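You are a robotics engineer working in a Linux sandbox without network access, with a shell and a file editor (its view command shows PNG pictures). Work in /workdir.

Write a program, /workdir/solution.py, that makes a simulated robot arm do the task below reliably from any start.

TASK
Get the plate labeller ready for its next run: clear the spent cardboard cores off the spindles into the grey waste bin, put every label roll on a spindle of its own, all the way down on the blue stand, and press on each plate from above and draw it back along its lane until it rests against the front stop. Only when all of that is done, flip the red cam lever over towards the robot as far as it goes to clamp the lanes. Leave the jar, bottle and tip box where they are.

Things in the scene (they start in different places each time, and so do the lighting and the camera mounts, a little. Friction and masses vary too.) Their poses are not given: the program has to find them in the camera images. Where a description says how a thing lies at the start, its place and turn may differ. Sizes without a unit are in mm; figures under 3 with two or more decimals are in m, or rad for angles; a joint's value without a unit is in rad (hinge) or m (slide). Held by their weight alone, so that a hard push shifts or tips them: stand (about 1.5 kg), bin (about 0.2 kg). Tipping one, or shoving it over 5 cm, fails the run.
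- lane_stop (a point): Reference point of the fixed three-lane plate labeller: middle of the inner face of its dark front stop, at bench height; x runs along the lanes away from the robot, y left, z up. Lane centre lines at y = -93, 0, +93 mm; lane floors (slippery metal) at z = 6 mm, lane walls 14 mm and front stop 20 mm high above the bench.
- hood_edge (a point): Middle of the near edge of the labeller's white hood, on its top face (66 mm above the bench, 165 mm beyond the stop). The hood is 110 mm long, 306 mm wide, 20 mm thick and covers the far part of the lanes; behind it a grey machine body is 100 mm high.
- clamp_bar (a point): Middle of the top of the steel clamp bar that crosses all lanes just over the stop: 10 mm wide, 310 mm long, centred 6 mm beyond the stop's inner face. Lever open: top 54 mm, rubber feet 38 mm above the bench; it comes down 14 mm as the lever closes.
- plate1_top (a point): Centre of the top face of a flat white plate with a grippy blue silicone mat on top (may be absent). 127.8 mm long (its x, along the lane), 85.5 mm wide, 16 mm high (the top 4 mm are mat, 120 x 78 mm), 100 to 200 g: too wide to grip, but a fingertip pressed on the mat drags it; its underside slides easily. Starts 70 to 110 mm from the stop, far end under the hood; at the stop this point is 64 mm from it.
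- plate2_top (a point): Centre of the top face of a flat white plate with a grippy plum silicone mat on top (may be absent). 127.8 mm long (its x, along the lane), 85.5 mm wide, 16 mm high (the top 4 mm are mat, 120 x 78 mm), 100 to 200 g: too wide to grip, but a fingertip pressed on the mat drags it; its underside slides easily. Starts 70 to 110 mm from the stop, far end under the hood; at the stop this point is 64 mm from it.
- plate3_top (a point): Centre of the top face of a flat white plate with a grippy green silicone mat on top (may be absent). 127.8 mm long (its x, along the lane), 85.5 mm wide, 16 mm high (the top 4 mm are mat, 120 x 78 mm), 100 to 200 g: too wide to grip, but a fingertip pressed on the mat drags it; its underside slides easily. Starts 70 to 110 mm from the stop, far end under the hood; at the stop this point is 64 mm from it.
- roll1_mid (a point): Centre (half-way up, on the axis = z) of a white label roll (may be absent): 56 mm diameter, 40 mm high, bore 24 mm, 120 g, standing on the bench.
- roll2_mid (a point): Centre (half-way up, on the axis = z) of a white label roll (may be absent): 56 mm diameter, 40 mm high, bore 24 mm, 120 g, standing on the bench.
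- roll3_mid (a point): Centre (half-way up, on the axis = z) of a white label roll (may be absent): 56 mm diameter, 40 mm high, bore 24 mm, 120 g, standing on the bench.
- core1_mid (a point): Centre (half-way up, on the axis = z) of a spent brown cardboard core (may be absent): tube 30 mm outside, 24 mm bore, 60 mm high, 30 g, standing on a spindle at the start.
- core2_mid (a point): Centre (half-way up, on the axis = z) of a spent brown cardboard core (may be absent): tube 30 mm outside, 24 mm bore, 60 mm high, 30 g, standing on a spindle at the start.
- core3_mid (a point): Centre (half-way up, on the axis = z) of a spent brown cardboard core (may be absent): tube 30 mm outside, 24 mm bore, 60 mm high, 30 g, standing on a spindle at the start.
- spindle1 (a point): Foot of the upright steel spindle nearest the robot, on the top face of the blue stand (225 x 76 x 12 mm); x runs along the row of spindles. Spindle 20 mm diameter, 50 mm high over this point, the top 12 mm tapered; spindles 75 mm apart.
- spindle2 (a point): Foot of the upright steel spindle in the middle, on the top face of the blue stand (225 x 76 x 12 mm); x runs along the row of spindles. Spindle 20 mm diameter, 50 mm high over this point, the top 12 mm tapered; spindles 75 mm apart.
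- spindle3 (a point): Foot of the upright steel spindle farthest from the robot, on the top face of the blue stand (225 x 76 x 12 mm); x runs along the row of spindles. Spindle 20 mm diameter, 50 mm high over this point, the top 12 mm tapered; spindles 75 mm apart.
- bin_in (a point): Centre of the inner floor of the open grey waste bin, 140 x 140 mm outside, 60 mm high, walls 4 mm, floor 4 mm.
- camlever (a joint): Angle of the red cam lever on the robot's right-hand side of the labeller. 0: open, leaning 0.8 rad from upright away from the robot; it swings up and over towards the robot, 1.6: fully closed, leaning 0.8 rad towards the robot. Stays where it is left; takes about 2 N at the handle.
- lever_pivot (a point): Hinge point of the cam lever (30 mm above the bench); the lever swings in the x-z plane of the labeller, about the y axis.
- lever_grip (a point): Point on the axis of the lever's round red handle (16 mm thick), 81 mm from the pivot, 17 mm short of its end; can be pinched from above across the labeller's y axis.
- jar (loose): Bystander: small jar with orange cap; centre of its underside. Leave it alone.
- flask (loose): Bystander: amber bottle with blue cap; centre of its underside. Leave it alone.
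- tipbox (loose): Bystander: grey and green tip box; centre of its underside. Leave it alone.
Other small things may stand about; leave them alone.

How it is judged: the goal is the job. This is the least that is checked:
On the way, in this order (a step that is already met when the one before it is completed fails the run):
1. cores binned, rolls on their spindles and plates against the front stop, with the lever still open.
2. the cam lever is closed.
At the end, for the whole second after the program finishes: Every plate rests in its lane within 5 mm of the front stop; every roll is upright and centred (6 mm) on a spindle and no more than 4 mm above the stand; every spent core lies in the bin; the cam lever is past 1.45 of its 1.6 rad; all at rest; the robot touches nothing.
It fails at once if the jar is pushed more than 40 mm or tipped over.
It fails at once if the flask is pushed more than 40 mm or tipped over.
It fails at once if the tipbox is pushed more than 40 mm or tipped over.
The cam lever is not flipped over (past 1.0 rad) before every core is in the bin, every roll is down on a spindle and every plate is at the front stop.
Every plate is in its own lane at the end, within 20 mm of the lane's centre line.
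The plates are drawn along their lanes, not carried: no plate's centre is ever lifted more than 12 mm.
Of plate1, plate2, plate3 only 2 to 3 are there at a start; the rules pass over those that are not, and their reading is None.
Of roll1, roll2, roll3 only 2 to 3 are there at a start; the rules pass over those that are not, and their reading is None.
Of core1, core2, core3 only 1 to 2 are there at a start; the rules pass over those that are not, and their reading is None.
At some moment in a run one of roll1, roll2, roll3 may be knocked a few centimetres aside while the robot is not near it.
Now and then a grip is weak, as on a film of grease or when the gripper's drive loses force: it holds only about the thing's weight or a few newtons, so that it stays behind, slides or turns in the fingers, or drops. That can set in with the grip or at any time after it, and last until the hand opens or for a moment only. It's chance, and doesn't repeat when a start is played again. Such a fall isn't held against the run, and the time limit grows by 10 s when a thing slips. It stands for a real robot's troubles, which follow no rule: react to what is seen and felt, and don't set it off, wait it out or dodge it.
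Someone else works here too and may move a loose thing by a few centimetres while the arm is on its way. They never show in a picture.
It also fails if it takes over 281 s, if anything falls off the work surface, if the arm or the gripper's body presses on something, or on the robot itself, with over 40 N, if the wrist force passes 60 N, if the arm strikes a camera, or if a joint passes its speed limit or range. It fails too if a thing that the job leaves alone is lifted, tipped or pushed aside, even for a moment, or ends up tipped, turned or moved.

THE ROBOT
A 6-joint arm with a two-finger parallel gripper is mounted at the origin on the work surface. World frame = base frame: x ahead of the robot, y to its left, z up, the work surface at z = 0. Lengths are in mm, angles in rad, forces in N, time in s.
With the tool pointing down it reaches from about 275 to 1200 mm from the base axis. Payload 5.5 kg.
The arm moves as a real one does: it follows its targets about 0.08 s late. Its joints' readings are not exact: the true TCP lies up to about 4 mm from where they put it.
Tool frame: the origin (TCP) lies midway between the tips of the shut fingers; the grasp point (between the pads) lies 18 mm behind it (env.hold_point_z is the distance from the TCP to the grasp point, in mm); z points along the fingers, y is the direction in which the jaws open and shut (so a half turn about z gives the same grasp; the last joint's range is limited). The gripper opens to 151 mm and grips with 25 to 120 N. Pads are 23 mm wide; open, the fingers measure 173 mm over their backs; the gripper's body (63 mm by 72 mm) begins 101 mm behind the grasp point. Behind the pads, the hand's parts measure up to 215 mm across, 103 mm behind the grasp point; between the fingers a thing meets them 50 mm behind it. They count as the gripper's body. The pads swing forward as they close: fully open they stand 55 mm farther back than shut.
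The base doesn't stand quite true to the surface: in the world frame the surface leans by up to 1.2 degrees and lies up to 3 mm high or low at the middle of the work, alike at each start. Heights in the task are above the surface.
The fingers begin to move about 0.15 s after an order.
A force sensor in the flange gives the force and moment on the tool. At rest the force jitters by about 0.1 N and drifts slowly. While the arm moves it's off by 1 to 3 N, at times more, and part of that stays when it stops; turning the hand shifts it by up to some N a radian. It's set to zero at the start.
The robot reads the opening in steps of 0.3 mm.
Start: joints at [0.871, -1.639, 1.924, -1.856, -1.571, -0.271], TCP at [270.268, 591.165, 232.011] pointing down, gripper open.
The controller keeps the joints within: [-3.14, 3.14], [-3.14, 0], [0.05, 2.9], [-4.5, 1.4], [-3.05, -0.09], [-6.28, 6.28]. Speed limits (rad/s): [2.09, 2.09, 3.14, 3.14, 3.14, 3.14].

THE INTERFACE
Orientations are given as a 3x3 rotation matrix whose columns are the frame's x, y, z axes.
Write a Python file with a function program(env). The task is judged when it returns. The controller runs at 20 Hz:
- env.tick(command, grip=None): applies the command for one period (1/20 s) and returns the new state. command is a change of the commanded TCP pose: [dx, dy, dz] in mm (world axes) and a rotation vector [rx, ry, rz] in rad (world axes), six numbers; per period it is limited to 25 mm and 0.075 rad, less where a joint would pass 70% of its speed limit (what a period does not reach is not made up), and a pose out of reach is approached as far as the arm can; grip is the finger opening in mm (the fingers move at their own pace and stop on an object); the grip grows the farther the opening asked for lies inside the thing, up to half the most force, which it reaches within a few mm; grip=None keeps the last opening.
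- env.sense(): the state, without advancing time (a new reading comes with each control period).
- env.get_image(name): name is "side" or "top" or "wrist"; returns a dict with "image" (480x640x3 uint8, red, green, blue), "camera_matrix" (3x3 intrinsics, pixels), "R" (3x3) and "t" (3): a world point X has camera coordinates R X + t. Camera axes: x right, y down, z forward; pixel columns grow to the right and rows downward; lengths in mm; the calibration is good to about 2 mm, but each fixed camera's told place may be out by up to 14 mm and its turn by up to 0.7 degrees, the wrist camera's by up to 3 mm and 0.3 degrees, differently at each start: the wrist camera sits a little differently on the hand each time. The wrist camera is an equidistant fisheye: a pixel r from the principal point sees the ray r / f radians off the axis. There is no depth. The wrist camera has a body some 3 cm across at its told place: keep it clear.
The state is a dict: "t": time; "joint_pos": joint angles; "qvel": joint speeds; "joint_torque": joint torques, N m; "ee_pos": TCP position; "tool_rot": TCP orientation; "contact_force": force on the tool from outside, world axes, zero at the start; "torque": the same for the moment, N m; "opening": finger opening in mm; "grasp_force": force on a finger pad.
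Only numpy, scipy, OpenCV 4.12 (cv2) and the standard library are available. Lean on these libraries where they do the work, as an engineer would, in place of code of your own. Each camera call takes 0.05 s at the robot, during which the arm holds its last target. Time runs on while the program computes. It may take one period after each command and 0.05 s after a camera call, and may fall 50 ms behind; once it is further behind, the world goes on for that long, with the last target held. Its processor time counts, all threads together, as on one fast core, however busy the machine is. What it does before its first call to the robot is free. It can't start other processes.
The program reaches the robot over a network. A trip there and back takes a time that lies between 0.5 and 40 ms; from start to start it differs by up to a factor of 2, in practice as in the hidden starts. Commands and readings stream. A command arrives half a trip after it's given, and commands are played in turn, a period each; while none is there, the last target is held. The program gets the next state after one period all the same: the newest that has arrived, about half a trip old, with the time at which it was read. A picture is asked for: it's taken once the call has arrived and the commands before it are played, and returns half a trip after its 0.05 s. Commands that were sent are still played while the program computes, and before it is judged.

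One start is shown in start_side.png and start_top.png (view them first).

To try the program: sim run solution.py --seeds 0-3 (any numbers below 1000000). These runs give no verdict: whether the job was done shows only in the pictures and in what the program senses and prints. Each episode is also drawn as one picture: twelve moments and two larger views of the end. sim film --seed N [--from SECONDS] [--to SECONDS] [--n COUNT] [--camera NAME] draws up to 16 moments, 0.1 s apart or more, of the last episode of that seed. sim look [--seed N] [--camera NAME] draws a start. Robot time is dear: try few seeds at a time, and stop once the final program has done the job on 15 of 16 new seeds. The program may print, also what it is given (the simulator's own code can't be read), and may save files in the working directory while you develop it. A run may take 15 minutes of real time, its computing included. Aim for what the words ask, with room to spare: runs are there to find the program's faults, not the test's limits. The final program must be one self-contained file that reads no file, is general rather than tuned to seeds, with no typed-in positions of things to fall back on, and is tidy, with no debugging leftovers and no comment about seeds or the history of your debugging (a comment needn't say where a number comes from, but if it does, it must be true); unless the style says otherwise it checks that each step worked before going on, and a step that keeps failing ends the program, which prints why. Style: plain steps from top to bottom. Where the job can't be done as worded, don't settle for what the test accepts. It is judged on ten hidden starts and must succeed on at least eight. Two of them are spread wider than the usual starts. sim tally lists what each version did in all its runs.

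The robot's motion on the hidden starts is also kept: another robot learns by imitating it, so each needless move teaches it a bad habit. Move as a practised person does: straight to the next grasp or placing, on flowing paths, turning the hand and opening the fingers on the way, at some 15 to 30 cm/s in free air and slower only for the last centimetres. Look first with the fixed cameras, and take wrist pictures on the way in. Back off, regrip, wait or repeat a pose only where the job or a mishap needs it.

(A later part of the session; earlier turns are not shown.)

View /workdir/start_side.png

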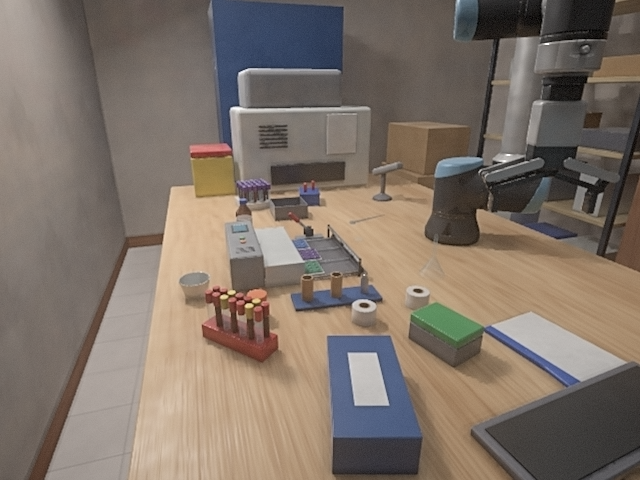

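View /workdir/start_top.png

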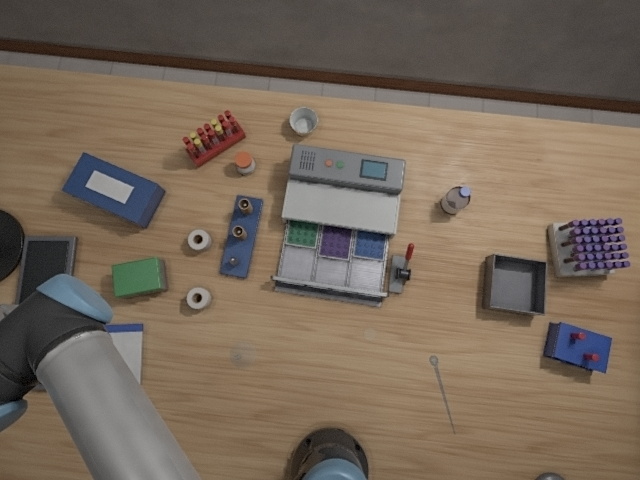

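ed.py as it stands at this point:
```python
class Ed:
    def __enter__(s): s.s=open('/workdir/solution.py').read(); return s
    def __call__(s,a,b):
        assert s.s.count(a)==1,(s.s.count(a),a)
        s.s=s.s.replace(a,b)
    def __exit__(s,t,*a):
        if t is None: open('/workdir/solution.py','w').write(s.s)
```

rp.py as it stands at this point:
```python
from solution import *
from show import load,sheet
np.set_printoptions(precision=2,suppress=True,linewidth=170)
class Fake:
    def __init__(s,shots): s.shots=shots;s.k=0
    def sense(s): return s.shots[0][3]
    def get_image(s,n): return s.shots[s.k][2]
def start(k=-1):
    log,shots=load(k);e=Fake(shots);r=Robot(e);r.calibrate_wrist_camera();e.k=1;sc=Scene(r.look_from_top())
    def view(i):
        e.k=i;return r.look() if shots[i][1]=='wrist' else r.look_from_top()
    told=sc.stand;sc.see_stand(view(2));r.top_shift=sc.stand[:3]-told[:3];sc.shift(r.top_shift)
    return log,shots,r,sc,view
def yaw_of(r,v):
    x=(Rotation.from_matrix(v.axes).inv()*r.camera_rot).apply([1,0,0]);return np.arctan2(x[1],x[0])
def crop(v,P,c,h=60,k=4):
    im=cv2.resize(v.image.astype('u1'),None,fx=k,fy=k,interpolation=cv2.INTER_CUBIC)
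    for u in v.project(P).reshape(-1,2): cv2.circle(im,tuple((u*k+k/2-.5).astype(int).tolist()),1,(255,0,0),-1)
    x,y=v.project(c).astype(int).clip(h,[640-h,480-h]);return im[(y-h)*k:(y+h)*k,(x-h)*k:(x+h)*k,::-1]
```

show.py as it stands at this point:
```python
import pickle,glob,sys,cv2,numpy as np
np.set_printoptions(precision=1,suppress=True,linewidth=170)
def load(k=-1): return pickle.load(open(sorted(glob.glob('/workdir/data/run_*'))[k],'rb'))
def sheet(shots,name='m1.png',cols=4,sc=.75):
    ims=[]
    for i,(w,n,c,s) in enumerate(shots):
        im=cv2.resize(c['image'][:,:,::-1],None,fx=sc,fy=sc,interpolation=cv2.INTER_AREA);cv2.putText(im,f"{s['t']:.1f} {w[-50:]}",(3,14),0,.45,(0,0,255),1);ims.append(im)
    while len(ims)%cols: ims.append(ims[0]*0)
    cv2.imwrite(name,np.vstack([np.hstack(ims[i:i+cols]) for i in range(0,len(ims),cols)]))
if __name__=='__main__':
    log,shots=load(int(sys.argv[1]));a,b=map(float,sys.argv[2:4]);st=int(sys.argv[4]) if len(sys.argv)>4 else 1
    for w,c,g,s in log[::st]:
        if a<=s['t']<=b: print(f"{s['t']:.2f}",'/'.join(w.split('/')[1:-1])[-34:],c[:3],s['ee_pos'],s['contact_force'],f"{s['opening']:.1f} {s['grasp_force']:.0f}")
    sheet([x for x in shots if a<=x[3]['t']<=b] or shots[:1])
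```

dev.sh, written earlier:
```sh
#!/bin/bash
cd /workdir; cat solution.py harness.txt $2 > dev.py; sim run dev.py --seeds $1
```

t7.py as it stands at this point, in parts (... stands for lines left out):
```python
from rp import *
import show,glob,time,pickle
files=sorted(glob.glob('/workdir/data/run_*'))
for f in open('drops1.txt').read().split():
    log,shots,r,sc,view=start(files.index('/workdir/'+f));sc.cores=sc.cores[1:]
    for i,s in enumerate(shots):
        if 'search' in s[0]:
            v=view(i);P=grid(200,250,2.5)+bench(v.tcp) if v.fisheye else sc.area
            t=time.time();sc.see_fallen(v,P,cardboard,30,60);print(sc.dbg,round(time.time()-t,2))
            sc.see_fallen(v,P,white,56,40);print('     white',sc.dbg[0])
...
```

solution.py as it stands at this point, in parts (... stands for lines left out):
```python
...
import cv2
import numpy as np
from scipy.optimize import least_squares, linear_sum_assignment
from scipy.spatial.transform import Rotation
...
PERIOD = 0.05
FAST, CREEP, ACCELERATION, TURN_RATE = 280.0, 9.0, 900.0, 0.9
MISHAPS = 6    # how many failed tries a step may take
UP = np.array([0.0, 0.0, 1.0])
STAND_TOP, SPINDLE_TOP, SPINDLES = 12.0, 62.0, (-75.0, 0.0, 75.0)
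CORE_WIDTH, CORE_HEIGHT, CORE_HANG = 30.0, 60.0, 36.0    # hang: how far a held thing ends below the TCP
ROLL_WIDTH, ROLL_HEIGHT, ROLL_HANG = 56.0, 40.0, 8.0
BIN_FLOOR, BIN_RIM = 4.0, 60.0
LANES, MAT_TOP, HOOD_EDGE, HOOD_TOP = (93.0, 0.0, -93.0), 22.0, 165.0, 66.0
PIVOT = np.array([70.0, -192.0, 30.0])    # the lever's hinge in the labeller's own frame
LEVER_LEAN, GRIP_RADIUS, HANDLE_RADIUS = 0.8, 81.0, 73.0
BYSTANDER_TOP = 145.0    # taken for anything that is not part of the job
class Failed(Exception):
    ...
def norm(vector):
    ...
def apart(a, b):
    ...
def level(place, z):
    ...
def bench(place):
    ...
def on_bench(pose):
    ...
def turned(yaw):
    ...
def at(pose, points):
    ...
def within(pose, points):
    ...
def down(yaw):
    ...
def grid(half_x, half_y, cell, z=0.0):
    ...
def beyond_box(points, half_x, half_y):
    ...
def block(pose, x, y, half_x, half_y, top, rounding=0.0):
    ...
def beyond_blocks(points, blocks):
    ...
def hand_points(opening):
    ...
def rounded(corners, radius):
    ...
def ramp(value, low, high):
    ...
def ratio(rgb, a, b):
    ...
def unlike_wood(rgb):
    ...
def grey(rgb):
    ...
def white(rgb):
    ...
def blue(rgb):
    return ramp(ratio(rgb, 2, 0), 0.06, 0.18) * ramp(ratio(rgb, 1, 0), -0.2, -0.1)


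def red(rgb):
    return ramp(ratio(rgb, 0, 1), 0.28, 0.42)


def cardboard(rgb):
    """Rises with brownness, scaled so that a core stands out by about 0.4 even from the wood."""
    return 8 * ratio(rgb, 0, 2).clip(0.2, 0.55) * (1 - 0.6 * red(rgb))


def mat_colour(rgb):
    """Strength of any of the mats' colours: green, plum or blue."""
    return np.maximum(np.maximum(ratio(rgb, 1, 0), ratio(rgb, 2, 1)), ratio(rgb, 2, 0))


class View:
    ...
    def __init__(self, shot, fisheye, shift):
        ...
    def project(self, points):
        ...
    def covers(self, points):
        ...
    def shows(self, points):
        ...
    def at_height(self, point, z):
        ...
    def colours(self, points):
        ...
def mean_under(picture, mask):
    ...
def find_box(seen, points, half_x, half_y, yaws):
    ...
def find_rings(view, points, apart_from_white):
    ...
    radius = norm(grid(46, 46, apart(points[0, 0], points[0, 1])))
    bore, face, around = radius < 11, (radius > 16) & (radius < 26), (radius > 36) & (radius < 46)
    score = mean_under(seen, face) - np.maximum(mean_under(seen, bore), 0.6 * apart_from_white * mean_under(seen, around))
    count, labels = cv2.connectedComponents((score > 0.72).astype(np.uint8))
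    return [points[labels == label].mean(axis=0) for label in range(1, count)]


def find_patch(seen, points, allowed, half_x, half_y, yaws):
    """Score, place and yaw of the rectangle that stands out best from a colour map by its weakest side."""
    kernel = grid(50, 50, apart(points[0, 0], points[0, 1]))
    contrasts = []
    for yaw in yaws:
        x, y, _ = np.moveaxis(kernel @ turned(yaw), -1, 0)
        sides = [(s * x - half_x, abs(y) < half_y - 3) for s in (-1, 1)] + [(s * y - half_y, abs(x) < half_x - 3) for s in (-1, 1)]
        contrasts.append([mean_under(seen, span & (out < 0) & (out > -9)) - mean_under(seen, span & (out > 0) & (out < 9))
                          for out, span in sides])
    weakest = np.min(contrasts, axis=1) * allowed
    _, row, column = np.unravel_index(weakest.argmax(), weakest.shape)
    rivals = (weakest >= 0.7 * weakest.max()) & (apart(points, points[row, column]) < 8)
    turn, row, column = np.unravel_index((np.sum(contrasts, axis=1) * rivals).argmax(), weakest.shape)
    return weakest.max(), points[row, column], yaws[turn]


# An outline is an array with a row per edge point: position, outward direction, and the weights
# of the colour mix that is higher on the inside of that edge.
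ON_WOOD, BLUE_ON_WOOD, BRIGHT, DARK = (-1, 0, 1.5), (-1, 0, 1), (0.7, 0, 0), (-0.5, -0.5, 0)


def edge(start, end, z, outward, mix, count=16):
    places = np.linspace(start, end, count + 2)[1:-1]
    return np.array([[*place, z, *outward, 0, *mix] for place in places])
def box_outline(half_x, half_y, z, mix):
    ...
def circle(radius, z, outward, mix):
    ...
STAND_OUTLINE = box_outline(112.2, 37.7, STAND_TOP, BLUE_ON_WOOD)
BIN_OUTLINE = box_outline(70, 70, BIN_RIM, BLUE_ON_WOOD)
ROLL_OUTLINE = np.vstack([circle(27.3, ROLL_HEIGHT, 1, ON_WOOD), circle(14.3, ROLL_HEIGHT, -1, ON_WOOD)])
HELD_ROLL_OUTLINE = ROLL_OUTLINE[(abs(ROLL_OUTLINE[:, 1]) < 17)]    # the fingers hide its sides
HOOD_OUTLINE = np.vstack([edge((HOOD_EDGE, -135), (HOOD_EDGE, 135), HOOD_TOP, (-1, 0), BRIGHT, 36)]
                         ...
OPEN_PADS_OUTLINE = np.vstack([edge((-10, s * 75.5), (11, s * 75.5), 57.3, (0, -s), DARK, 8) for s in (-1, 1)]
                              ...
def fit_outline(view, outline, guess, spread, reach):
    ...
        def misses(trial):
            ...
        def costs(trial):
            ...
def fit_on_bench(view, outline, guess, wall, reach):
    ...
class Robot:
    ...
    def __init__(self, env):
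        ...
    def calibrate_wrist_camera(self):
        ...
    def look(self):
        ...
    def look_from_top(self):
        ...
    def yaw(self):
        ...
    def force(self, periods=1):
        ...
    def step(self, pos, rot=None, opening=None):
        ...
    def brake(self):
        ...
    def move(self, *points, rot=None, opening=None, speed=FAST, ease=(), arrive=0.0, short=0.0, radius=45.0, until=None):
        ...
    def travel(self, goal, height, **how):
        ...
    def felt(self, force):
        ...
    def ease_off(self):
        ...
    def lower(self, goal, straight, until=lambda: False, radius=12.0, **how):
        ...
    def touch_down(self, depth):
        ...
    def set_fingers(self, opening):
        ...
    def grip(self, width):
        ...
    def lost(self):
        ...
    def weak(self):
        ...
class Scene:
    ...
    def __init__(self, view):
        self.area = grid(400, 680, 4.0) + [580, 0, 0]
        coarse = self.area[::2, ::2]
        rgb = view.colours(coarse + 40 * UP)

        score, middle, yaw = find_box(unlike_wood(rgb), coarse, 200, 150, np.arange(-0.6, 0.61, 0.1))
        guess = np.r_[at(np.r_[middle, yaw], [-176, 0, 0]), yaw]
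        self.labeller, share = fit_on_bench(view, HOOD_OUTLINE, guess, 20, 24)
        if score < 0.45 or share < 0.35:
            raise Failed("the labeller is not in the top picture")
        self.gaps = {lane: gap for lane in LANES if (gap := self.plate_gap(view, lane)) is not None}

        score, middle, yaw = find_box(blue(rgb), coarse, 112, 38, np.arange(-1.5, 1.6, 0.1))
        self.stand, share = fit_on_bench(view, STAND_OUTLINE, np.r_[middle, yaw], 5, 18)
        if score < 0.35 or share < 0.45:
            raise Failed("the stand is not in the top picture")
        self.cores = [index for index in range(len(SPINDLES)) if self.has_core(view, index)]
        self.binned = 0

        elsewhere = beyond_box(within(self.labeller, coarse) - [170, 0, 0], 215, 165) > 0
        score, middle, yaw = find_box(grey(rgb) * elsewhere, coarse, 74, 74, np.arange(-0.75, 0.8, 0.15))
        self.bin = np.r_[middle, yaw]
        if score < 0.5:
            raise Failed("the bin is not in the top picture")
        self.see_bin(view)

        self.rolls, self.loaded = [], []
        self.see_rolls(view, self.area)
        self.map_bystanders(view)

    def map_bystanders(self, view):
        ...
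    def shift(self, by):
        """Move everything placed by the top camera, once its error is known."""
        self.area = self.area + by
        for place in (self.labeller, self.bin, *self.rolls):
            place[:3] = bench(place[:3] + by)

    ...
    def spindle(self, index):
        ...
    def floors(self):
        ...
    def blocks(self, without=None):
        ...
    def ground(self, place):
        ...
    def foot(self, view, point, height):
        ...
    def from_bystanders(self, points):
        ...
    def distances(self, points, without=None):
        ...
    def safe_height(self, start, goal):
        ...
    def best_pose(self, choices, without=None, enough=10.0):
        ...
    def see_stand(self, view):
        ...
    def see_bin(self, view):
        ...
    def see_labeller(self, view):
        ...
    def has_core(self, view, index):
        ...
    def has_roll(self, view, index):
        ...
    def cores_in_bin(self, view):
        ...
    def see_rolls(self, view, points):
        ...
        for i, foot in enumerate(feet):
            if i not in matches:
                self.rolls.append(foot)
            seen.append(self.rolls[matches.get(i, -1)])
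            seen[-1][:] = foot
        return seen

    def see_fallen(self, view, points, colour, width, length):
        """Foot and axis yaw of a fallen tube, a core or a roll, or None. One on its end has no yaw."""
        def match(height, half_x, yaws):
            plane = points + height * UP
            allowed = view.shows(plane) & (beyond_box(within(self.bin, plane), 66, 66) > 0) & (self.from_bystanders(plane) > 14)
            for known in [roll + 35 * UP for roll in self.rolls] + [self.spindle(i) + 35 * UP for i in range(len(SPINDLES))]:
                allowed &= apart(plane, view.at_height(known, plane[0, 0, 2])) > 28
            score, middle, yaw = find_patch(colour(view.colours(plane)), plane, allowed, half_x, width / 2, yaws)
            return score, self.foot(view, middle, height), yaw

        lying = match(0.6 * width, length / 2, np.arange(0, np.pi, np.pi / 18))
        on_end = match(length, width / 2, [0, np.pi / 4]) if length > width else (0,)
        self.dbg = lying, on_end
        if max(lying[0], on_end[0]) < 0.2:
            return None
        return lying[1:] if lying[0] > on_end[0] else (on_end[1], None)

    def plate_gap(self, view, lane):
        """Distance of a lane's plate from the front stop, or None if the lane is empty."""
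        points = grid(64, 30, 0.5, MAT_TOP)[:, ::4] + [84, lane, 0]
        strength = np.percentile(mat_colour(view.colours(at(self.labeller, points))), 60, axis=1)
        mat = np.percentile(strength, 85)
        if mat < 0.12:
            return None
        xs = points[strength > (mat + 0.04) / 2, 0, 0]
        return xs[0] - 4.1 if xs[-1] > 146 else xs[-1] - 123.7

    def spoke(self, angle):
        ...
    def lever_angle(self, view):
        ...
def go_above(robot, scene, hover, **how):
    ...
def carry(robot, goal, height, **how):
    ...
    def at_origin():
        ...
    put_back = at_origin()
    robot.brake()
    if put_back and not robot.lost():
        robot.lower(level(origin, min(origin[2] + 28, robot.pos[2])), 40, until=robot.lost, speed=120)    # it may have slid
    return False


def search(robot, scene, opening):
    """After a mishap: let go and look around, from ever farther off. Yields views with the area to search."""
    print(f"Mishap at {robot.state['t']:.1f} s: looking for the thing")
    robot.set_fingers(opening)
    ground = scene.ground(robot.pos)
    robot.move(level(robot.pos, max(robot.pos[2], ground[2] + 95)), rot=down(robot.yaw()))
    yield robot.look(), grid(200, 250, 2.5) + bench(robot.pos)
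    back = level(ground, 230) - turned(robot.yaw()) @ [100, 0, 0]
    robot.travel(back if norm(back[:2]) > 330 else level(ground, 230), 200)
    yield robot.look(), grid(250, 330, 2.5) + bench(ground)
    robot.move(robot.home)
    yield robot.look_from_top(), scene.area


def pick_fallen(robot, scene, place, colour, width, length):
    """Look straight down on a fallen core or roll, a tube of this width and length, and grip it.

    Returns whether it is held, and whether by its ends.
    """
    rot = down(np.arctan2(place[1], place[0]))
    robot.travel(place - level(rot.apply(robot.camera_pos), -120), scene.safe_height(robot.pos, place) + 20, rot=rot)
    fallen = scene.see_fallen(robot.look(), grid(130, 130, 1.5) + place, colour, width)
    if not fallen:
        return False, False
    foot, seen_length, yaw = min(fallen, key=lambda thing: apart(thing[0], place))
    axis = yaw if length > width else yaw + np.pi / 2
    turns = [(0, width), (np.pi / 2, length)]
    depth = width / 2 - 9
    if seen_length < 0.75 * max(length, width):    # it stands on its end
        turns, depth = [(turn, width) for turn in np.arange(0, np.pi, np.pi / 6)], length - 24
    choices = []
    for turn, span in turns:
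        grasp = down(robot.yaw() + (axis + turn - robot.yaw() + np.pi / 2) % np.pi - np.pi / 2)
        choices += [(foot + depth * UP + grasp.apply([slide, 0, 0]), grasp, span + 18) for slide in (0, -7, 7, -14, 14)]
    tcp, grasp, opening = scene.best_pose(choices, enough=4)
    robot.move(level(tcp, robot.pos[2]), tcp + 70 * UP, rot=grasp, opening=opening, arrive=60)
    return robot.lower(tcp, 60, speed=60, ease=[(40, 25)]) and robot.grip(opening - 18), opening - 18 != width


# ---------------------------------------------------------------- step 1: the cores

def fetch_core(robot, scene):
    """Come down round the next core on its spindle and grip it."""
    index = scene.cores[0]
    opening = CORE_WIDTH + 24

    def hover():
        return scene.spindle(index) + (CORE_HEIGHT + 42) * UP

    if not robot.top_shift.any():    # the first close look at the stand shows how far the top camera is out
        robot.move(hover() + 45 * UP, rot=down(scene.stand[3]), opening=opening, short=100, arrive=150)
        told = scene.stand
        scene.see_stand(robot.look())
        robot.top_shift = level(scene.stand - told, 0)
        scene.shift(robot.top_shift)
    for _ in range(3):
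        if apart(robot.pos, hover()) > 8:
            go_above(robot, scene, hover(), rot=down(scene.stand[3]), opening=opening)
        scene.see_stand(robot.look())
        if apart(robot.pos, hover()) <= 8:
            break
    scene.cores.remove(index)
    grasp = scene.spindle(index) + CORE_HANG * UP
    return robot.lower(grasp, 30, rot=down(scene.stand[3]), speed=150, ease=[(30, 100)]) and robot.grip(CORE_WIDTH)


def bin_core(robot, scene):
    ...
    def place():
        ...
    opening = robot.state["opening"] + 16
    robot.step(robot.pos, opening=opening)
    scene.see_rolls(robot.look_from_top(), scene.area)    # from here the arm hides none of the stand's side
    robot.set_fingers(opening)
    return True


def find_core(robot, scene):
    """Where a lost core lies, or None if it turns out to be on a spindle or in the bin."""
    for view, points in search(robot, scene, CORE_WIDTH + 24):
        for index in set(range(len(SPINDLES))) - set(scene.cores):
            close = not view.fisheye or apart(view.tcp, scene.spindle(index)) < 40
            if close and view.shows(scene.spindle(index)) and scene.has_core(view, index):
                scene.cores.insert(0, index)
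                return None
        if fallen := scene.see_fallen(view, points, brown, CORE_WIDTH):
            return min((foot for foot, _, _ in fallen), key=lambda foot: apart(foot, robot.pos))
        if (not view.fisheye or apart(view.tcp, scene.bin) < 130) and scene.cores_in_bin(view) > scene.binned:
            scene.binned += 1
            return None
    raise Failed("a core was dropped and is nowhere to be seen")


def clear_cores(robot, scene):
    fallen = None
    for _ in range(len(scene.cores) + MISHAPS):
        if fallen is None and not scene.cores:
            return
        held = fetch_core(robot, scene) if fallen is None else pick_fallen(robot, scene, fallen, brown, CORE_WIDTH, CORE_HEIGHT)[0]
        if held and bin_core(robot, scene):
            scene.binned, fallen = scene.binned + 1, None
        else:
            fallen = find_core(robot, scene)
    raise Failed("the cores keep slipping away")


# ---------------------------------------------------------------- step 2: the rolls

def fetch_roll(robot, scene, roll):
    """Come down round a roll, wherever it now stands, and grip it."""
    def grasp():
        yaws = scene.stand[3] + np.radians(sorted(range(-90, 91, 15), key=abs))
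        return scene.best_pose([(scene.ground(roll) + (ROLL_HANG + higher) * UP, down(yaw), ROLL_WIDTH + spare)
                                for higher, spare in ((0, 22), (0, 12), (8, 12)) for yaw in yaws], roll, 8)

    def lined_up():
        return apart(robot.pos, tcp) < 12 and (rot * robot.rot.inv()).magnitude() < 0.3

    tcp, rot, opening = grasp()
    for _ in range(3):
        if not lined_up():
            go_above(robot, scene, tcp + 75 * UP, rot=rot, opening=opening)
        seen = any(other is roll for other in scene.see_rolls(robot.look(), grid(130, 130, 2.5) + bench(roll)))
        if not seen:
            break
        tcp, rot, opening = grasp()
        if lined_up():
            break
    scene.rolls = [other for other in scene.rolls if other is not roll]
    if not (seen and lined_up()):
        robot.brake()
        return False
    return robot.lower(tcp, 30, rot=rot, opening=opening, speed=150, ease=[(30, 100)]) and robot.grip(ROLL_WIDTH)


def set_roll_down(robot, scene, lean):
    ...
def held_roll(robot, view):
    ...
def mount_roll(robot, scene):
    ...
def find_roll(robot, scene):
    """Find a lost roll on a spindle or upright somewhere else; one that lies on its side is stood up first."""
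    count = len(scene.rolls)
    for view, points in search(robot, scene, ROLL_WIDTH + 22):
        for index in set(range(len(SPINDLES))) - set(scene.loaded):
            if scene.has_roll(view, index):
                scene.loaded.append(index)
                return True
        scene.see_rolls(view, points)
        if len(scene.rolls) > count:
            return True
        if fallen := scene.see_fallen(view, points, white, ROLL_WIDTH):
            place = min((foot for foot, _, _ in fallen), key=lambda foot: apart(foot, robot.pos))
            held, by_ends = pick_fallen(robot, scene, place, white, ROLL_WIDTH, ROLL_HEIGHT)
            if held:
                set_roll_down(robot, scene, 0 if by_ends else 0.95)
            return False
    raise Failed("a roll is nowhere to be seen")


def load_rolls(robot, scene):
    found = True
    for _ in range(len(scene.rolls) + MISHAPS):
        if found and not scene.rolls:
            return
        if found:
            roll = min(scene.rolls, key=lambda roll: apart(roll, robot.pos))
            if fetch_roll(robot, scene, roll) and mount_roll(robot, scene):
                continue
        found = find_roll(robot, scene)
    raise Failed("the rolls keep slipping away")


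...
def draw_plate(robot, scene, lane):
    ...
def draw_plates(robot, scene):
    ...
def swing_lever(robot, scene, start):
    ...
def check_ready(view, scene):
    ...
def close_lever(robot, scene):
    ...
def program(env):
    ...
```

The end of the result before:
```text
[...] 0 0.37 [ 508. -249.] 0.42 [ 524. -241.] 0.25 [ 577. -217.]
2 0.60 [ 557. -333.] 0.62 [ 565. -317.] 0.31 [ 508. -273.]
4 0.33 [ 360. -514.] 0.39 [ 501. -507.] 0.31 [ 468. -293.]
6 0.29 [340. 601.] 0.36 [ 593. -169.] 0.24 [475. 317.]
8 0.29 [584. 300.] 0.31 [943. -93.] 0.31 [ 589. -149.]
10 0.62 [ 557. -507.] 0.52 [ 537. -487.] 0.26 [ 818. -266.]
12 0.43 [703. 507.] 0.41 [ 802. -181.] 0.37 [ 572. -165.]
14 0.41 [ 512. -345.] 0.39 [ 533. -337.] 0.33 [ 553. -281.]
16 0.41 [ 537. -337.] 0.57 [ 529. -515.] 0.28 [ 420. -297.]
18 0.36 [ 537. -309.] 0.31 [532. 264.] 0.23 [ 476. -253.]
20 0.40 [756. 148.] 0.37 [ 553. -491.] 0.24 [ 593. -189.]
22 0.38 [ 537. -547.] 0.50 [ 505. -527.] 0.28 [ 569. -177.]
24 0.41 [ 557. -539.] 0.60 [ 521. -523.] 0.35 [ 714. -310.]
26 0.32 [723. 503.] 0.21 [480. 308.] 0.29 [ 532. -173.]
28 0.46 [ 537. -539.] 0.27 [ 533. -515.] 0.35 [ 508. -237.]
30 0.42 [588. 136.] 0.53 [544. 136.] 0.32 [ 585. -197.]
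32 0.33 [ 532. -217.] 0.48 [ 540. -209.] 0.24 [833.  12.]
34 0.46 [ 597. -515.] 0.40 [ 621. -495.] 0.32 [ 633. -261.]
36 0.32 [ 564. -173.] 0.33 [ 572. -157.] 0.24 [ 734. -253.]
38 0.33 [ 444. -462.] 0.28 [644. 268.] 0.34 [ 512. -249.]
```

```bash
cd /workdir; python3 - <<'E'
from ed import Ed
with Ed() as rep:
    def cut(a,b,new=''):
        i=rep.s.index(a);j=rep.s.index(b,i);rep.s=rep.s[:i]+new+rep.s[j:]
    cut('def cardboard(rgb):','def mat_colour','''def brownness(rgb):
    """About 0.35 for the wood, a little more for a core, and 0.2 for all that is not brown."""
    return np.where(red(rgb) > 0.8, 0.2, ratio(rgb, 0, 2).clip(0.2, 0.55))


''')
    cut('def find_patch(','# An outline is','''def find_patch(seen, points, allowed, half_x, half_y, yaws):
    """Score, place and yaw of the rectangle that stands out best from a colour map by its weakest side."""
    cell = apart(points[0, 0], points[0, 1])
    seen = cv2.GaussianBlur(seen, (0, 0), 2.5 / cell)

    def sampled(offsets):
        return np.mean([np.roll(seen, -np.rint(offset[:2] / cell).astype(int), (0, 1)) for offset in offsets], axis=0)

    sides = box_outline(half_x, half_y, 0, DARK)[2::4].reshape(4, -1, 9)
    contrasts = [[sampled((side[:, :3] - 4 * side[:, 3:6]) @ turned(yaw).T) - sampled((side[:, :3] + 4 * side[:, 3:6]) @ turned(yaw).T)
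                  for side in sides] for yaw in yaws]
    weakest = np.min(contrasts, axis=1) * allowed
    _, row, column = np.unravel_index(weakest.argmax(), weakest.shape)
    rivals = (weakest >= 0.7 * weakest.max()) & (apart(points, points[row, column]) < 8)
    turn, row, column = np.unravel_index((np.sum(contrasts, axis=1) * rivals).argmax(), weakest.shape)
    return weakest.max(), points[row, column], yaws[turn]


''')
    cut('    def see_fallen(','    def plate_gap(','''    def match_tube(self, view, points, colour, height, half_x, half_y):
        """Score, foot and yaw of the best patch of a colour, at a height, that nothing known accounts for."""
        plane = points + height * UP
        allowed = view.shows(plane) & (beyond_box(within(self.bin, plane), 66, 66) > 0) & (self.from_bystanders(plane) > 14)
        for known in [roll + 35 * UP for roll in self.rolls] + [self.spindle(i) + 35 * UP for i in range(len(SPINDLES))]:
            allowed &= apart(plane, view.at_height(known, plane[0, 0, 2])) > 30
        allowed[:8] = allowed[-8:] = allowed[:, :8] = allowed[:, -8:] = False
        yaws = [0, np.pi / 4] if half_x == half_y else np.arange(0, np.pi, np.pi / 16)
        score, middle, yaw = find_patch(colour(plane), plane, allowed, half_x, half_y, yaws)
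        return score, self.foot(view, middle, height), yaw

    def see_fallen_roll(self, view, points):
        """Score, foot and axis yaw of the best match for a roll on its side."""
        return self.match_tube(view, points, lambda plane: white(view.colours(plane)), 36, ROLL_HEIGHT / 2, ROLL_WIDTH / 2 - 1)

    def see_fallen_core(self, view, points):
        """Score, foot and axis yaw of the best match for a loose core; one on its end has no yaw."""
        def colour(plane):
            brown = brownness(view.colours(plane))
            if not view.fisheye:    # the first top picture takes out the grain of the wood
                fresh = np.all([apart(plane, roll) > 40 for roll in self.first_rolls], axis=0)
                return fresh * (brown - brownness(self.first_view.colours(plane)))
            bare = beyond_blocks(plane, self.floors()).min(axis=-1) > 0
            return np.maximum(brown, bare * np.median(np.r_[brown[brown > 0.25], 0.35]))

        lying = self.match_tube(view, points, colour, 18, CORE_HEIGHT / 2, CORE_WIDTH / 2)
        on_end = self.match_tube(view, points, colour, CORE_HEIGHT - 5, CORE_WIDTH / 2, CORE_WIDTH / 2)
        self.dbg = lying, on_end
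        return lying if lying[0] > 0.8 * on_end[0] else (*on_end[:2], None)

''')
    rep('''        self.map_bystanders(view)
''','''        self.map_bystanders(view)
        self.first_view, self.first_rolls = view, [roll.copy() for roll in self.rolls]
''')
    rep('''        self.area = self.area + by
        for place in (self.labeller, self.bin, *self.rolls):''','''        self.area = self.area + by
        self.first_view.eye += by
        for place in (self.labeller, self.bin, *self.rolls, *self.first_rolls):''')
E
cat > t7.py <<'E'
from rp import *
import show,glob,time,pickle
files=sorted(glob.glob('/workdir/data/run_*'))
f3=lambda x:f'{x[0]:.3f} {x[1].round()} {np.degrees(x[2]):.0f} |'
for f in open('drops1.txt').read().split():
    log,shots,r,sc,view=start(files.index('/workdir/'+f));sc.cores=sc.cores[1:]
    for i,s in enumerate(shots):
        if 'search' in s[0]:
            v=view(i);P=grid(200,250,3.)+bench(v.tcp) if v.fisheye else sc.area
            sc.see_rolls(v,P)
            t=time.time();sc.see_fallen_core(v,P);print(*map(f3,sc.dbg),round(time.time()-t,2),'white',f3(sc.see_fallen_roll(v,P)))
print('clean')
for k in (-4,-5):
    log,shots,r,sc,view=start(k)
    for i,s in enumerate(shots):
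        if 'fetch_roll' in s[0] or 'bin_core' in s[0]:
            v=view(i);P=grid(200,250,3.)+bench(v.tcp) if v.fisheye else sc.area
            if 'bin_core/look' == s[0][-13:]: sc.see_bin(v)
            sc.see_rolls(v,P)
            sc.see_fallen_core(v,P);print(s[0][-20:],*map(f3,sc.dbg),'white',f3(sc.see_fallen_roll(v,P)))
E
python3 t7.py
```

```text
0.070 [575. -83.   4.] 79 | 0.035 [584. -83.   4.] 45 | 0.11 white 0.242 [ 637. -165.   -3.] 0 |
0.074 [571. -83.   4.] 79 | 0.034 [574. -83.   4.] 45 | 0.07 white 0.286 [ 532. -130.    4.] 56 |
0.074 [573. -78.   4.] 90 | 0.069 [561. -82.   4.] 45 | 0.31 white 0.242 [ 593. -110.    4.] 135 |
0.043 [ 648. -156.   -3.] 112 | 0.058 [ 654. -150.   -3.] 45 | 0.07 white 0.170 [ 645. -351.   -5.] 11 |
0.029 [ 636. -161.   -3.] 68 | 0.017 [ 648. -149.   -3.] 45 | 0.08 white 0.193 [ 642. -357.   -5.] 11 |
0.017 [ 642. -165.   -3.] 68 | 0.008 [ 606. -177.   -3.] 45 | 0.19 white 0.233 [ 525. -121.   -2.] 68 |
0.018 [ 525. -201.   -3.] 90 | 0.013 [ 534. -192.   -3.] 45 | 0.08 white 0.252 [ 573. -126.   -2.] 79 |
0.016 [ 522. -202.   -3.] 101 | 0.013 [ 519. -187.   -3.] 45 | 0.09 white 0.154 [ 570. -124.   -2.] 79 |
0.021 [ 513. -184.   -3.] 90 | 0.017 [ 497. -188.   -2.] 45 | 0.18 white 0.261 [ 545. -100.   -2.] 68 |
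clean
_cores/bin_core/look 0.012 [ 518. -337.   -4.] 22 | 0.017 [ 548. -349.   -4.] 45 | white 0.208 [ 563. -284.   -4.] 146 |
n_core/look_from_top 0.024 [340. 273.   3.] 0 | 0.013 [ 477. -554.   -6.] 45 | white 0.307 [ 473. -272.   -3.] 68 |
olls/fetch_roll/look 0.023 [ 544. -346.   -4.] 146 | 0.021 [ 517. -340.   -4.] 45 | white 0.157 [ 475. -507.   -5.] 124 |
olls/fetch_roll/look 0.011 [529.  86.  -0.] 146 | 0.010 [467. 110.  13.] 45 | white 0.221 [418. 174.  14.] 11 |
olls/fetch_roll/look 0.013 [681. 186.  -0.] 22 | 0.014 [617. 101.  -1.] 45 | white 0.316 [509. 162.  13.] 68 |
_cores/bin_core/look 0.013 [ 804. -519.   -8.] 124 | 0.011 [ 650. -195.   -4.] 45 | white 0.252 [ 629. -242.   -4.] 11 |
n_core/look_from_top 0.019 [547. 300.   2.] 112 | 0.031 [535. 300.   2.] 45 | white 0.300 [ 544. -205.   -3.] 68 |
_cores/bin_core/look 0.013 [ 555. -259.   -4.] 169 | 0.010 [ 527. -539.   -6.] 45 | white 0.310 [ 615. -226.   -4.] 90 |
n_core/look_from_top 0.019 [547. 300.   2.] 112 | 0.033 [535. 300.   2.] 45 | white 0.294 [ 544. -205.   -3.] 68 |
olls/fetch_roll/look 0.017 [ 512. -344.   -4.] 146 | 0.012 [ 464. -570.   -6.] 45 | white 0.371 [ 557. -243.   -3.] 0 |
olls/fetch_roll/look 0.038 [720. 190.  -1.] 11 | 0.026 [536. 164.  13.] 0 | white 0.250 [559. 104.   6.] 158 |
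olls/fetch_roll/look 0.009 [504. 288.   2.] 101 | 0.011 [509. 695.   6.] 45 | white 0.073 [710. 253.   0.] 68 |
```

```bash
cd /workdir; cat > t8.py <<'E'
from rp import *
import glob
files=sorted(glob.glob('/workdir/data/run_*'));rows=[]
for f in open('drops1.txt').read().split():
    log,shots,r,sc,view=start(files.index('/workdir/'+f));v=view(len(shots)-1)
    P=grid(200,320,2.,15)+[550,-50,0];a,b=v.colours(P),sc.first_view.colours(P)
    d=np.log((a+8)/(b+8));d-=np.median(d,(0,1))
    d=cv2.GaussianBlur(d,(0,0),1)
    f=[a[:,:,::-1]]+[cv2.applyColorMap((ramp(x,lo,hi)*255).astype('u1'),cv2.COLORMAP_JET) for x,lo,hi in ((d[...,1],-.4,.4),(d[...,0]-d[...,2],-.2,.2))]
    rows.append(cv2.resize(np.hstack([x[::-1,::-1] for x in f]).astype('u1'),None,fx=2,fy=2))
cv2.imwrite('m1.png',np.vstack(rows))
E
python3 t8.py
```

View /workdir/m1.png

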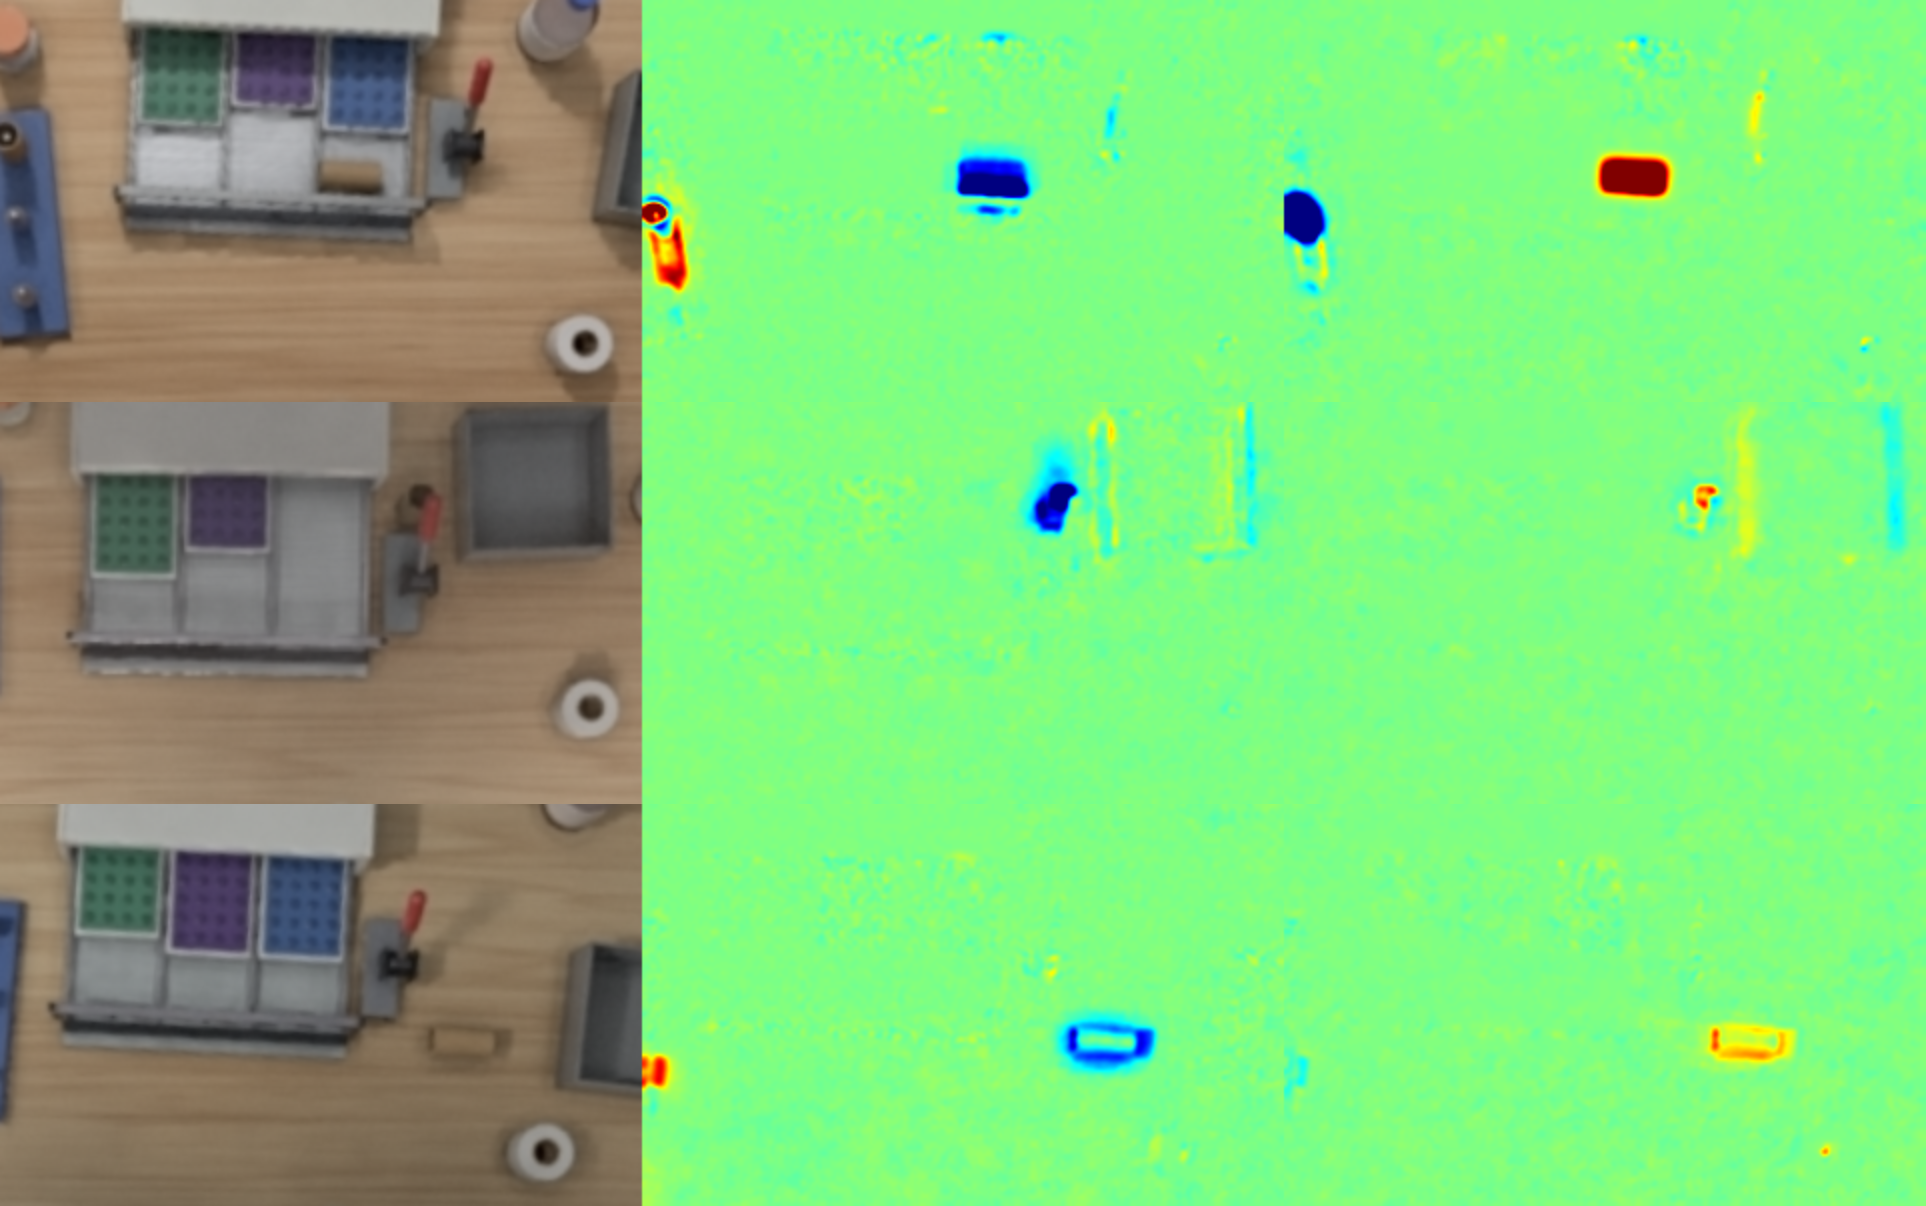

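```bash
cd /workdir; python3 - <<'E'
from ed import Ed
with Ed() as rep:
    def cut(a,b,new=''):
        i=rep.s.index(a);j=rep.s.index(b,i);rep.s=rep.s[:i]+new+rep.s[j:]
    cut('    def match_tube(','    def plate_gap(','''    def unexplained(self, view, plane):
        """Which points of a level grid show neither the bin, a bystander, a spindle nor a known roll."""
        free = view.shows(plane) & (beyond_box(within(self.bin, plane), 66, 66) > 0) & (self.from_bystanders(plane) > 14)
        for known in self.rolls + [self.spindle(index) for index in range(len(SPINDLES))]:
            free &= apart(plane, view.at_height(known + 35 * UP, plane[0, 0, 2])) > 30
        return free

    def match_tube(self, view, points, colour, height, length, width):
        """Score, foot and yaw of the best unexplained patch of a colour at a height."""
        plane = points + height * UP
        allowed = self.unexplained(view, plane) & (beyond_box(plane - plane.mean(axis=(0, 1)), *np.ptp(plane, axis=(0, 1))[:2] / 2) < -38)
        yaws = [0, np.pi / 4] if length == width else np.arange(0, np.pi, np.pi / 16)
        score, middle, yaw = find_patch(colour(view.colours(plane)), plane, allowed, length / 2, width / 2, yaws)
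        return score, self.foot(view, middle, height), yaw

    def see_fallen_roll(self, view, points):
        """Score, foot and axis yaw of the best match for a roll on its side."""
        return self.match_tube(view, points, white, 36, ROLL_HEIGHT, ROLL_WIDTH - 2)

    def see_fallen_core(self, view, points):
        """Score, foot and axis yaw of the best match for a loose core; one on its end has no yaw."""
        bare = beyond_blocks(points, self.floors()).min(axis=-1) > 0

        def brown(rgb):    # on the bench, only what is browner than the wood counts
            tint = brownness(rgb)
            return np.maximum(tint, bare * np.median(np.r_[tint[tint > 0.25], 0.35]))

        def lit(rgb):    # a core lying on the wood is also brighter than the shadow around it
            return brown(rgb) + 0.12 * bare * (1 - unlike_wood(rgb)) * np.log(rgb[..., 1].clip(20) / np.median(rgb[..., 1]))

        lying = self.match_tube(view, points, lit, 18, CORE_HEIGHT, CORE_WIDTH)
        on_end = self.match_tube(view, points, brown, CORE_HEIGHT - 5, CORE_WIDTH, CORE_WIDTH)
        self.dbg = lying, on_end
        return lying if lying[0] > 0.8 * on_end[0] else (*on_end[:2], None)

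    def new_things(self, view):
        """Places that are darker or browner than in the first top picture, other than by a roll that moved."""
        plane = self.area + 15 * UP
        change = np.log((view.colours(plane) + 8) / (self.first_view.colours(plane) + 8))
        change -= np.median(change, axis=(0, 1))
        changed = ((change[..., 1] < -0.12) | (change[..., 0] - change[..., 2] > 0.1)) & self.unexplained(view, plane)
        for roll in self.rolls + self.first_rolls:
            changed &= apart(plane, roll) > 45
        mask = cv2.morphologyEx(changed.astype(np.uint8), cv2.MORPH_CLOSE, np.ones((5, 5)))
        count, labels = cv2.connectedComponents(cv2.morphologyEx(mask, cv2.MORPH_OPEN, np.ones((4, 4))))
        return [self.foot(view, plane[labels == label].mean(axis=0), 15) for label in range(1, count)]

''')
    cut('def search(','# ---------------------------------------------------------------- step 1','''def search(robot, scene, opening):
    """After a mishap, let go and look: first from the wrist, then from the top with the arm out of the way.

    Yields each view with the grid of points to search in it.
    """
    print(f"Mishap at {robot.state['t']:.1f} s")
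    robot.set_fingers(opening)
    robot.move(level(robot.pos, max(robot.pos[2], scene.ground(robot.pos)[2] + 95)), rot=down(robot.yaw()))
    yield robot.look(), grid(200, 250, 3.0) + bench(robot.pos)
    robot.travel(robot.home, robot.home[2], rot=down(scene.stand[3]))
    yield robot.look_from_top(), scene.area


def pick_fallen(robot, scene, place, see, width, length):
    """Look straight down on a fallen core or roll, a tube of this width and length, and grip it.

    Returns the span that it is held by, or None.
    """
    rot = down(scene.stand[3])
    robot.travel(place - level(rot.apply(robot.camera_pos), -100), scene.safe_height(robot.pos, place) + 20, rot=rot)
    score, foot, axis = see(robot.look(), grid(80, 80, 1.5) + place)
    print("fallen", place, score, foot, axis)
    if score <= 0:
        return None
    if axis is None:
        grasps, depth = [(yaw, width) for yaw in np.arange(0, np.pi, np.pi / 6)], length - 24
    else:
        grasps, depth = [(axis, width), (axis + np.pi / 2, length)], width / 2 - 9
    choices = []
    for higher in (0, 5):
        for yaw, span in grasps:
            rot = down(robot.yaw() + (yaw - robot.yaw() + np.pi / 2) % np.pi - np.pi / 2)
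            choices += [(foot + (depth + higher) * UP + rot.apply([slide, 0, 0]), rot, span + 18) for slide in (0, -7, 7, -14, 14)]
    tcp, rot, opening = scene.best_pose(choices, enough=4)
    print("grasp", tcp, opening)
    robot.move(level(tcp, robot.pos[2]), tcp + 70 * UP, rot=rot, opening=opening, arrive=60)
    return opening - 18 if robot.lower(tcp, 60, speed=80, ease=[(35, 25)]) and robot.grip(opening - 18) else None


''')
    cut('def find_core(','# ---------------------------------------------------------------- step 2','''def find_core(robot, scene):
    """Where a lost core lies, or None if it turns out to be on a spindle or in the bin."""
    lost_at = robot.pos
    for view, points in search(robot, scene, CORE_WIDTH + 24):
        def in_sight(place, reach):
            return not view.fisheye or apart(view.tcp, place) < reach

        for index in set(range(len(SPINDLES))) - set(scene.cores):
            if in_sight(scene.spindle(index), 40) and scene.has_core(view, index):
                scene.cores.insert(0, index)
                return None
        scene.see_rolls(view, points)
        if view.fisheye:
            score, foot, _ = scene.see_fallen_core(view, points)
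            print("core", score, foot)
            if score > 0.05:
                return foot
        elif places := scene.new_things(view):
            print("new", places)
            return min(places, key=lambda place: apart(place, lost_at))
        if in_sight(scene.bin, 130) and scene.cores_in_bin(view) > scene.binned:
            scene.binned += 1
            return None
    raise Failed("a core was dropped and is nowhere to be seen")


def clear_cores(robot, scene):
    fallen = None
    for _ in range(len(scene.cores) + MISHAPS):
        if fallen is not None:
            held = pick_fallen(robot, scene, fallen, scene.see_fallen_core, CORE_WIDTH, CORE_HEIGHT)
        elif scene.cores:
            held = fetch_core(robot, scene)
        else:
            return
        if held and bin_core(robot, scene):
            scene.binned, fallen = scene.binned + 1, None
        else:
            fallen = find_core(robot, scene)
    raise Failed("the cores keep slipping away")


''')
    cut('        if fallen := scene.see_fallen(view, points, white','    raise Failed("a roll is nowhere','''        score, foot, _ = scene.see_fallen_roll(view, points)
        print("roll", score, foot)
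        if score > 0.5:
            if span := pick_fallen(robot, scene, foot, scene.see_fallen_roll, ROLL_WIDTH, ROLL_HEIGHT):
                set_roll_down(robot, scene, 0.95 if span == ROLL_WIDTH else 0)
            return False
''')
E
cat > t7.py <<'E'
from rp import *
import show,glob,time,pickle
files=sorted(glob.glob('/workdir/data/run_*'))
f3=lambda x:f'{x[0]:.3f} {x[1].round()} {np.degrees(x[2]):.0f} |'
for f in open('drops1.txt').read().split():
    log,shots,r,sc,view=start(files.index('/workdir/'+f));sc.cores=sc.cores[1:]
    for i,s in enumerate(shots):
        if 'search' in s[0]:
            v=view(i);P=grid(200,250,3.)+bench(v.tcp) if v.fisheye else sc.area
            sc.see_rolls(v,P)
            if v.fisheye: sc.see_fallen_core(v,P);print(*map(f3,sc.dbg))
            else: print(sc.new_things(v))
for k in (-4,-5):
    log,shots,r,sc,view=start(k)
    for i,s in enumerate(shots):
        if ('fetch_core' in s[0] or 'bin_core' in s[0]) and s[1]=='wrist':
            v=view(i);P=grid(200,250,3.)+bench(v.tcp)
            sc.see_rolls(v,P)
            sc.see_fallen_core(v,P);print(s[0][-20:],*map(f3,sc.dbg))
E
python3 t7.py; ./dev.sh 5-7 fx.txt | sed 's/np.float64//g' | grep -v -E '^    (touch|end|\{|held)'
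```

```text
0.070 [575. -83.   4.] 79 | 0.035 [584. -83.   4.] 45 |
0.074 [571. -83.   4.] 79 | 0.034 [574. -83.   4.] 45 |
[array([570.57, -76.03,   4.01])]
0.032 [ 637. -120.   -3.] 22 | 0.058 [ 654. -150.   -3.] 45 |
0.020 [ 630. -167.   -3.] 158 | 0.017 [ 648. -149.   -3.] 45 |
[array([548.75, 669.15,   5.27]), array([ 655.21, -136.69,   -3.24])]
0.023 [511. -97.  -2.] 45 | 0.013 [ 534. -192.   -3.] 45 |
0.020 [ 573. -121.   -2.] 158 | 0.013 [ 519. -187.   -3.] 45 |
[array([ 515.44, -190.66,   -2.63])]
ores/fetch_core/look 0.019 [488.  67.   0.] 124 | 0.009 [476.  85.   0.] 45 |
ores/fetch_core/look 0.023 [476.  65.   0.] 124 | 0.007 [581. 176.   0.] 45 |
_cores/bin_core/look 0.026 [ 530. -346.   -4.] 45 | 0.017 [ 548. -349.   -4.] 45 |
ores/fetch_core/look 0.032 [556. 128.   0.] 56 | 0.020 [508. 147.   1.] 0 |
ores/fetch_core/look 0.031 [518. 128.   0.] 124 | 0.013 [518. 140.   0.] 45 |
_cores/bin_core/look 0.018 [ 635. -218.   -4.] 22 | 0.011 [ 650. -195.   -4.] 45 |
ores/fetch_core/look 0.035 [569. 130.  -0.] 56 | 0.011 [602. 130.  -0.] 45 |
_cores/bin_core/look 0.030 [ 543. -253.   -3.] 146 | 0.010 [ 527. -539.   -6.] 45 |
seed 5: ran (90.48 s, 1.57 s of it while the program computed)
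  peaks (forces smoothed over 0.04 s; joint_speed as a share of its limit): {'wrist_N': 23.74, 'joint_speed': 0.53}; upsets: ['roll3 knocked at 69.3 s']
  printed:
    INJECT bin_core/carry 5.7 [513.2 -39.7 153. ]
    Mishap at 6.3 s
    core 0.023063372029638374 [510.5 -96.7  -1.7]
    new [array([ 515.2, -191. ,   -2.6])]
    fallen [ 515.2 -191.    -2.6] 0.028369321341984666 [ 518.2 -198.5   -2.7] 1.5707963267948966
    grasp [ 518.2 -198.5    3.3] 48.0
    INJECT mount_roll/carry 25.1 [426.6 -99.1 118.3]
    Mishap at 25.7 s
    roll 0.36923668 [ 551.  -101.    -2.1]
    roll 0.70654154 [369.  -15.4   0.2]
    fallen [369.  -15.4   0.2] 0.7662927 [370.5 -21.4   0.1] 0.39269908169872414
    grasp [370.5 -21.4  19.1] 74.0
    Mishap at 37.4 s
    INJECT mount_roll/carry 43.8 [451.1 210.5 118.4]
    Mishap at 44.5 s
    roll 0.18685466 [455.5 194.2   1.5]
    roll 0.7078639 [440.9 200.4   1.7]
    fallen [440.9 200.4   1.7] 0.77320355 [440.9 195.9   1.6] 1.3744467859455345
    grasp [440.9 195.9  20.6] 74.0
    Mishap at 55.4 s
    lever 0.22 1.6449624434159988 80.38418065430086 [ 5.3  6.1  5.4  5.6  6.   5.8  5.5 11.4]
    angle 1.59
    Done: cores binned, rolls loaded, plates at the stop, lever closed
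seed 6: ran (83.0 s, 2.22 s of it while the program computed)
  peaks (forces smoothed over 0.04 s; joint_speed as a share of its limit): {'wrist_N': 19.58, 'joint_speed': 0.59}; upsets: ['roll2 knocked at 20.4 s']
  printed:
    INJECT bin_core/carry 5.7 [613.  -36.6 186. ]
    Mishap at 6.3 s
    core 0.031544447 [ 654.7 -146.9   -3.3]
    new [array([549.3, 672.5,   5.3]), array([ 655.3, -136.6,   -3.2])]
    fallen [ 655.3 -136.6   -3.2] 0.030400217 [ 646.3 -144.1   -3.2] None
    grasp [ 646.3 -144.1   32.8] 48.0
    INJECT mount_roll/carry 30.3 [470.9 -97.3 118.3]
    Mishap at 31.0 s
    roll 0.2882697 [ 524.2 -119.7   -2. ]
    roll 0.60660106 [349.3   7.5   0.6]
    fallen [349.3   7.5   0.6] 0.8047131 [347.8   6.    0.6] 2.748893571891069
    grasp [347.8   6.   19.6] 74.0
    Mishap at 42.4 s
    INJECT mount_roll/carry 48.4 [449.6 203.4 118.4]
    Mishap at 48.9 s
    roll 0.23555624 [368.6 130.6   1.6]
    roll 0.6463976 [337.4  83.4   1.4]
    fallen [337.4  83.4   1.4] 0.77073514 [335.9  83.4   1.4] 2.552544031041707
    grasp [335.9  83.4  20.4] 74.0
    Mishap at 59.4 s
    Mishap at 62.9 s
    roll 0.40782076 [370.6 139.9   1.7]
    Mishap at 72.8 s
    roll 0.4145379 [373.2 140.4   1.6]
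    Mishap at 78.2 s
    Mishap at 78.5 s
    roll 0.41413528 [373.4 140.4   1.6]
    Stopped: the rolls keep slipping away
seed 7: ran (14.87 s, 0.9 s of it while the program computed)
  peaks (forces smoothed over 0.04 s; joint_speed as a share of its limit): {'wrist_N': 13.73, 'joint_speed': 0.25}
  printed:
    INJECT bin_core/carry 5.7 [565.3 -34.7 186. ]
    Mishap at 6.3 s
    core 0.07080072047382097 [575.4 -86.1   3.9]
    fallen [575.4 -86.1   3.9] 0.09233352332450245 [573.9 -83.1   3.9] 1.5707963267948966
    grasp [573.9 -83.1   9.9] 78.0
    Stopped: the bin is not to be seen
seed 5 drawn, picture: /workdir/pics/film_25_5.png
seed 6 drawn, picture: /workdir/pics/film_25_6.png
seed 7 drawn, picture: /workdir/pics/film_25_7.png
3 run
```

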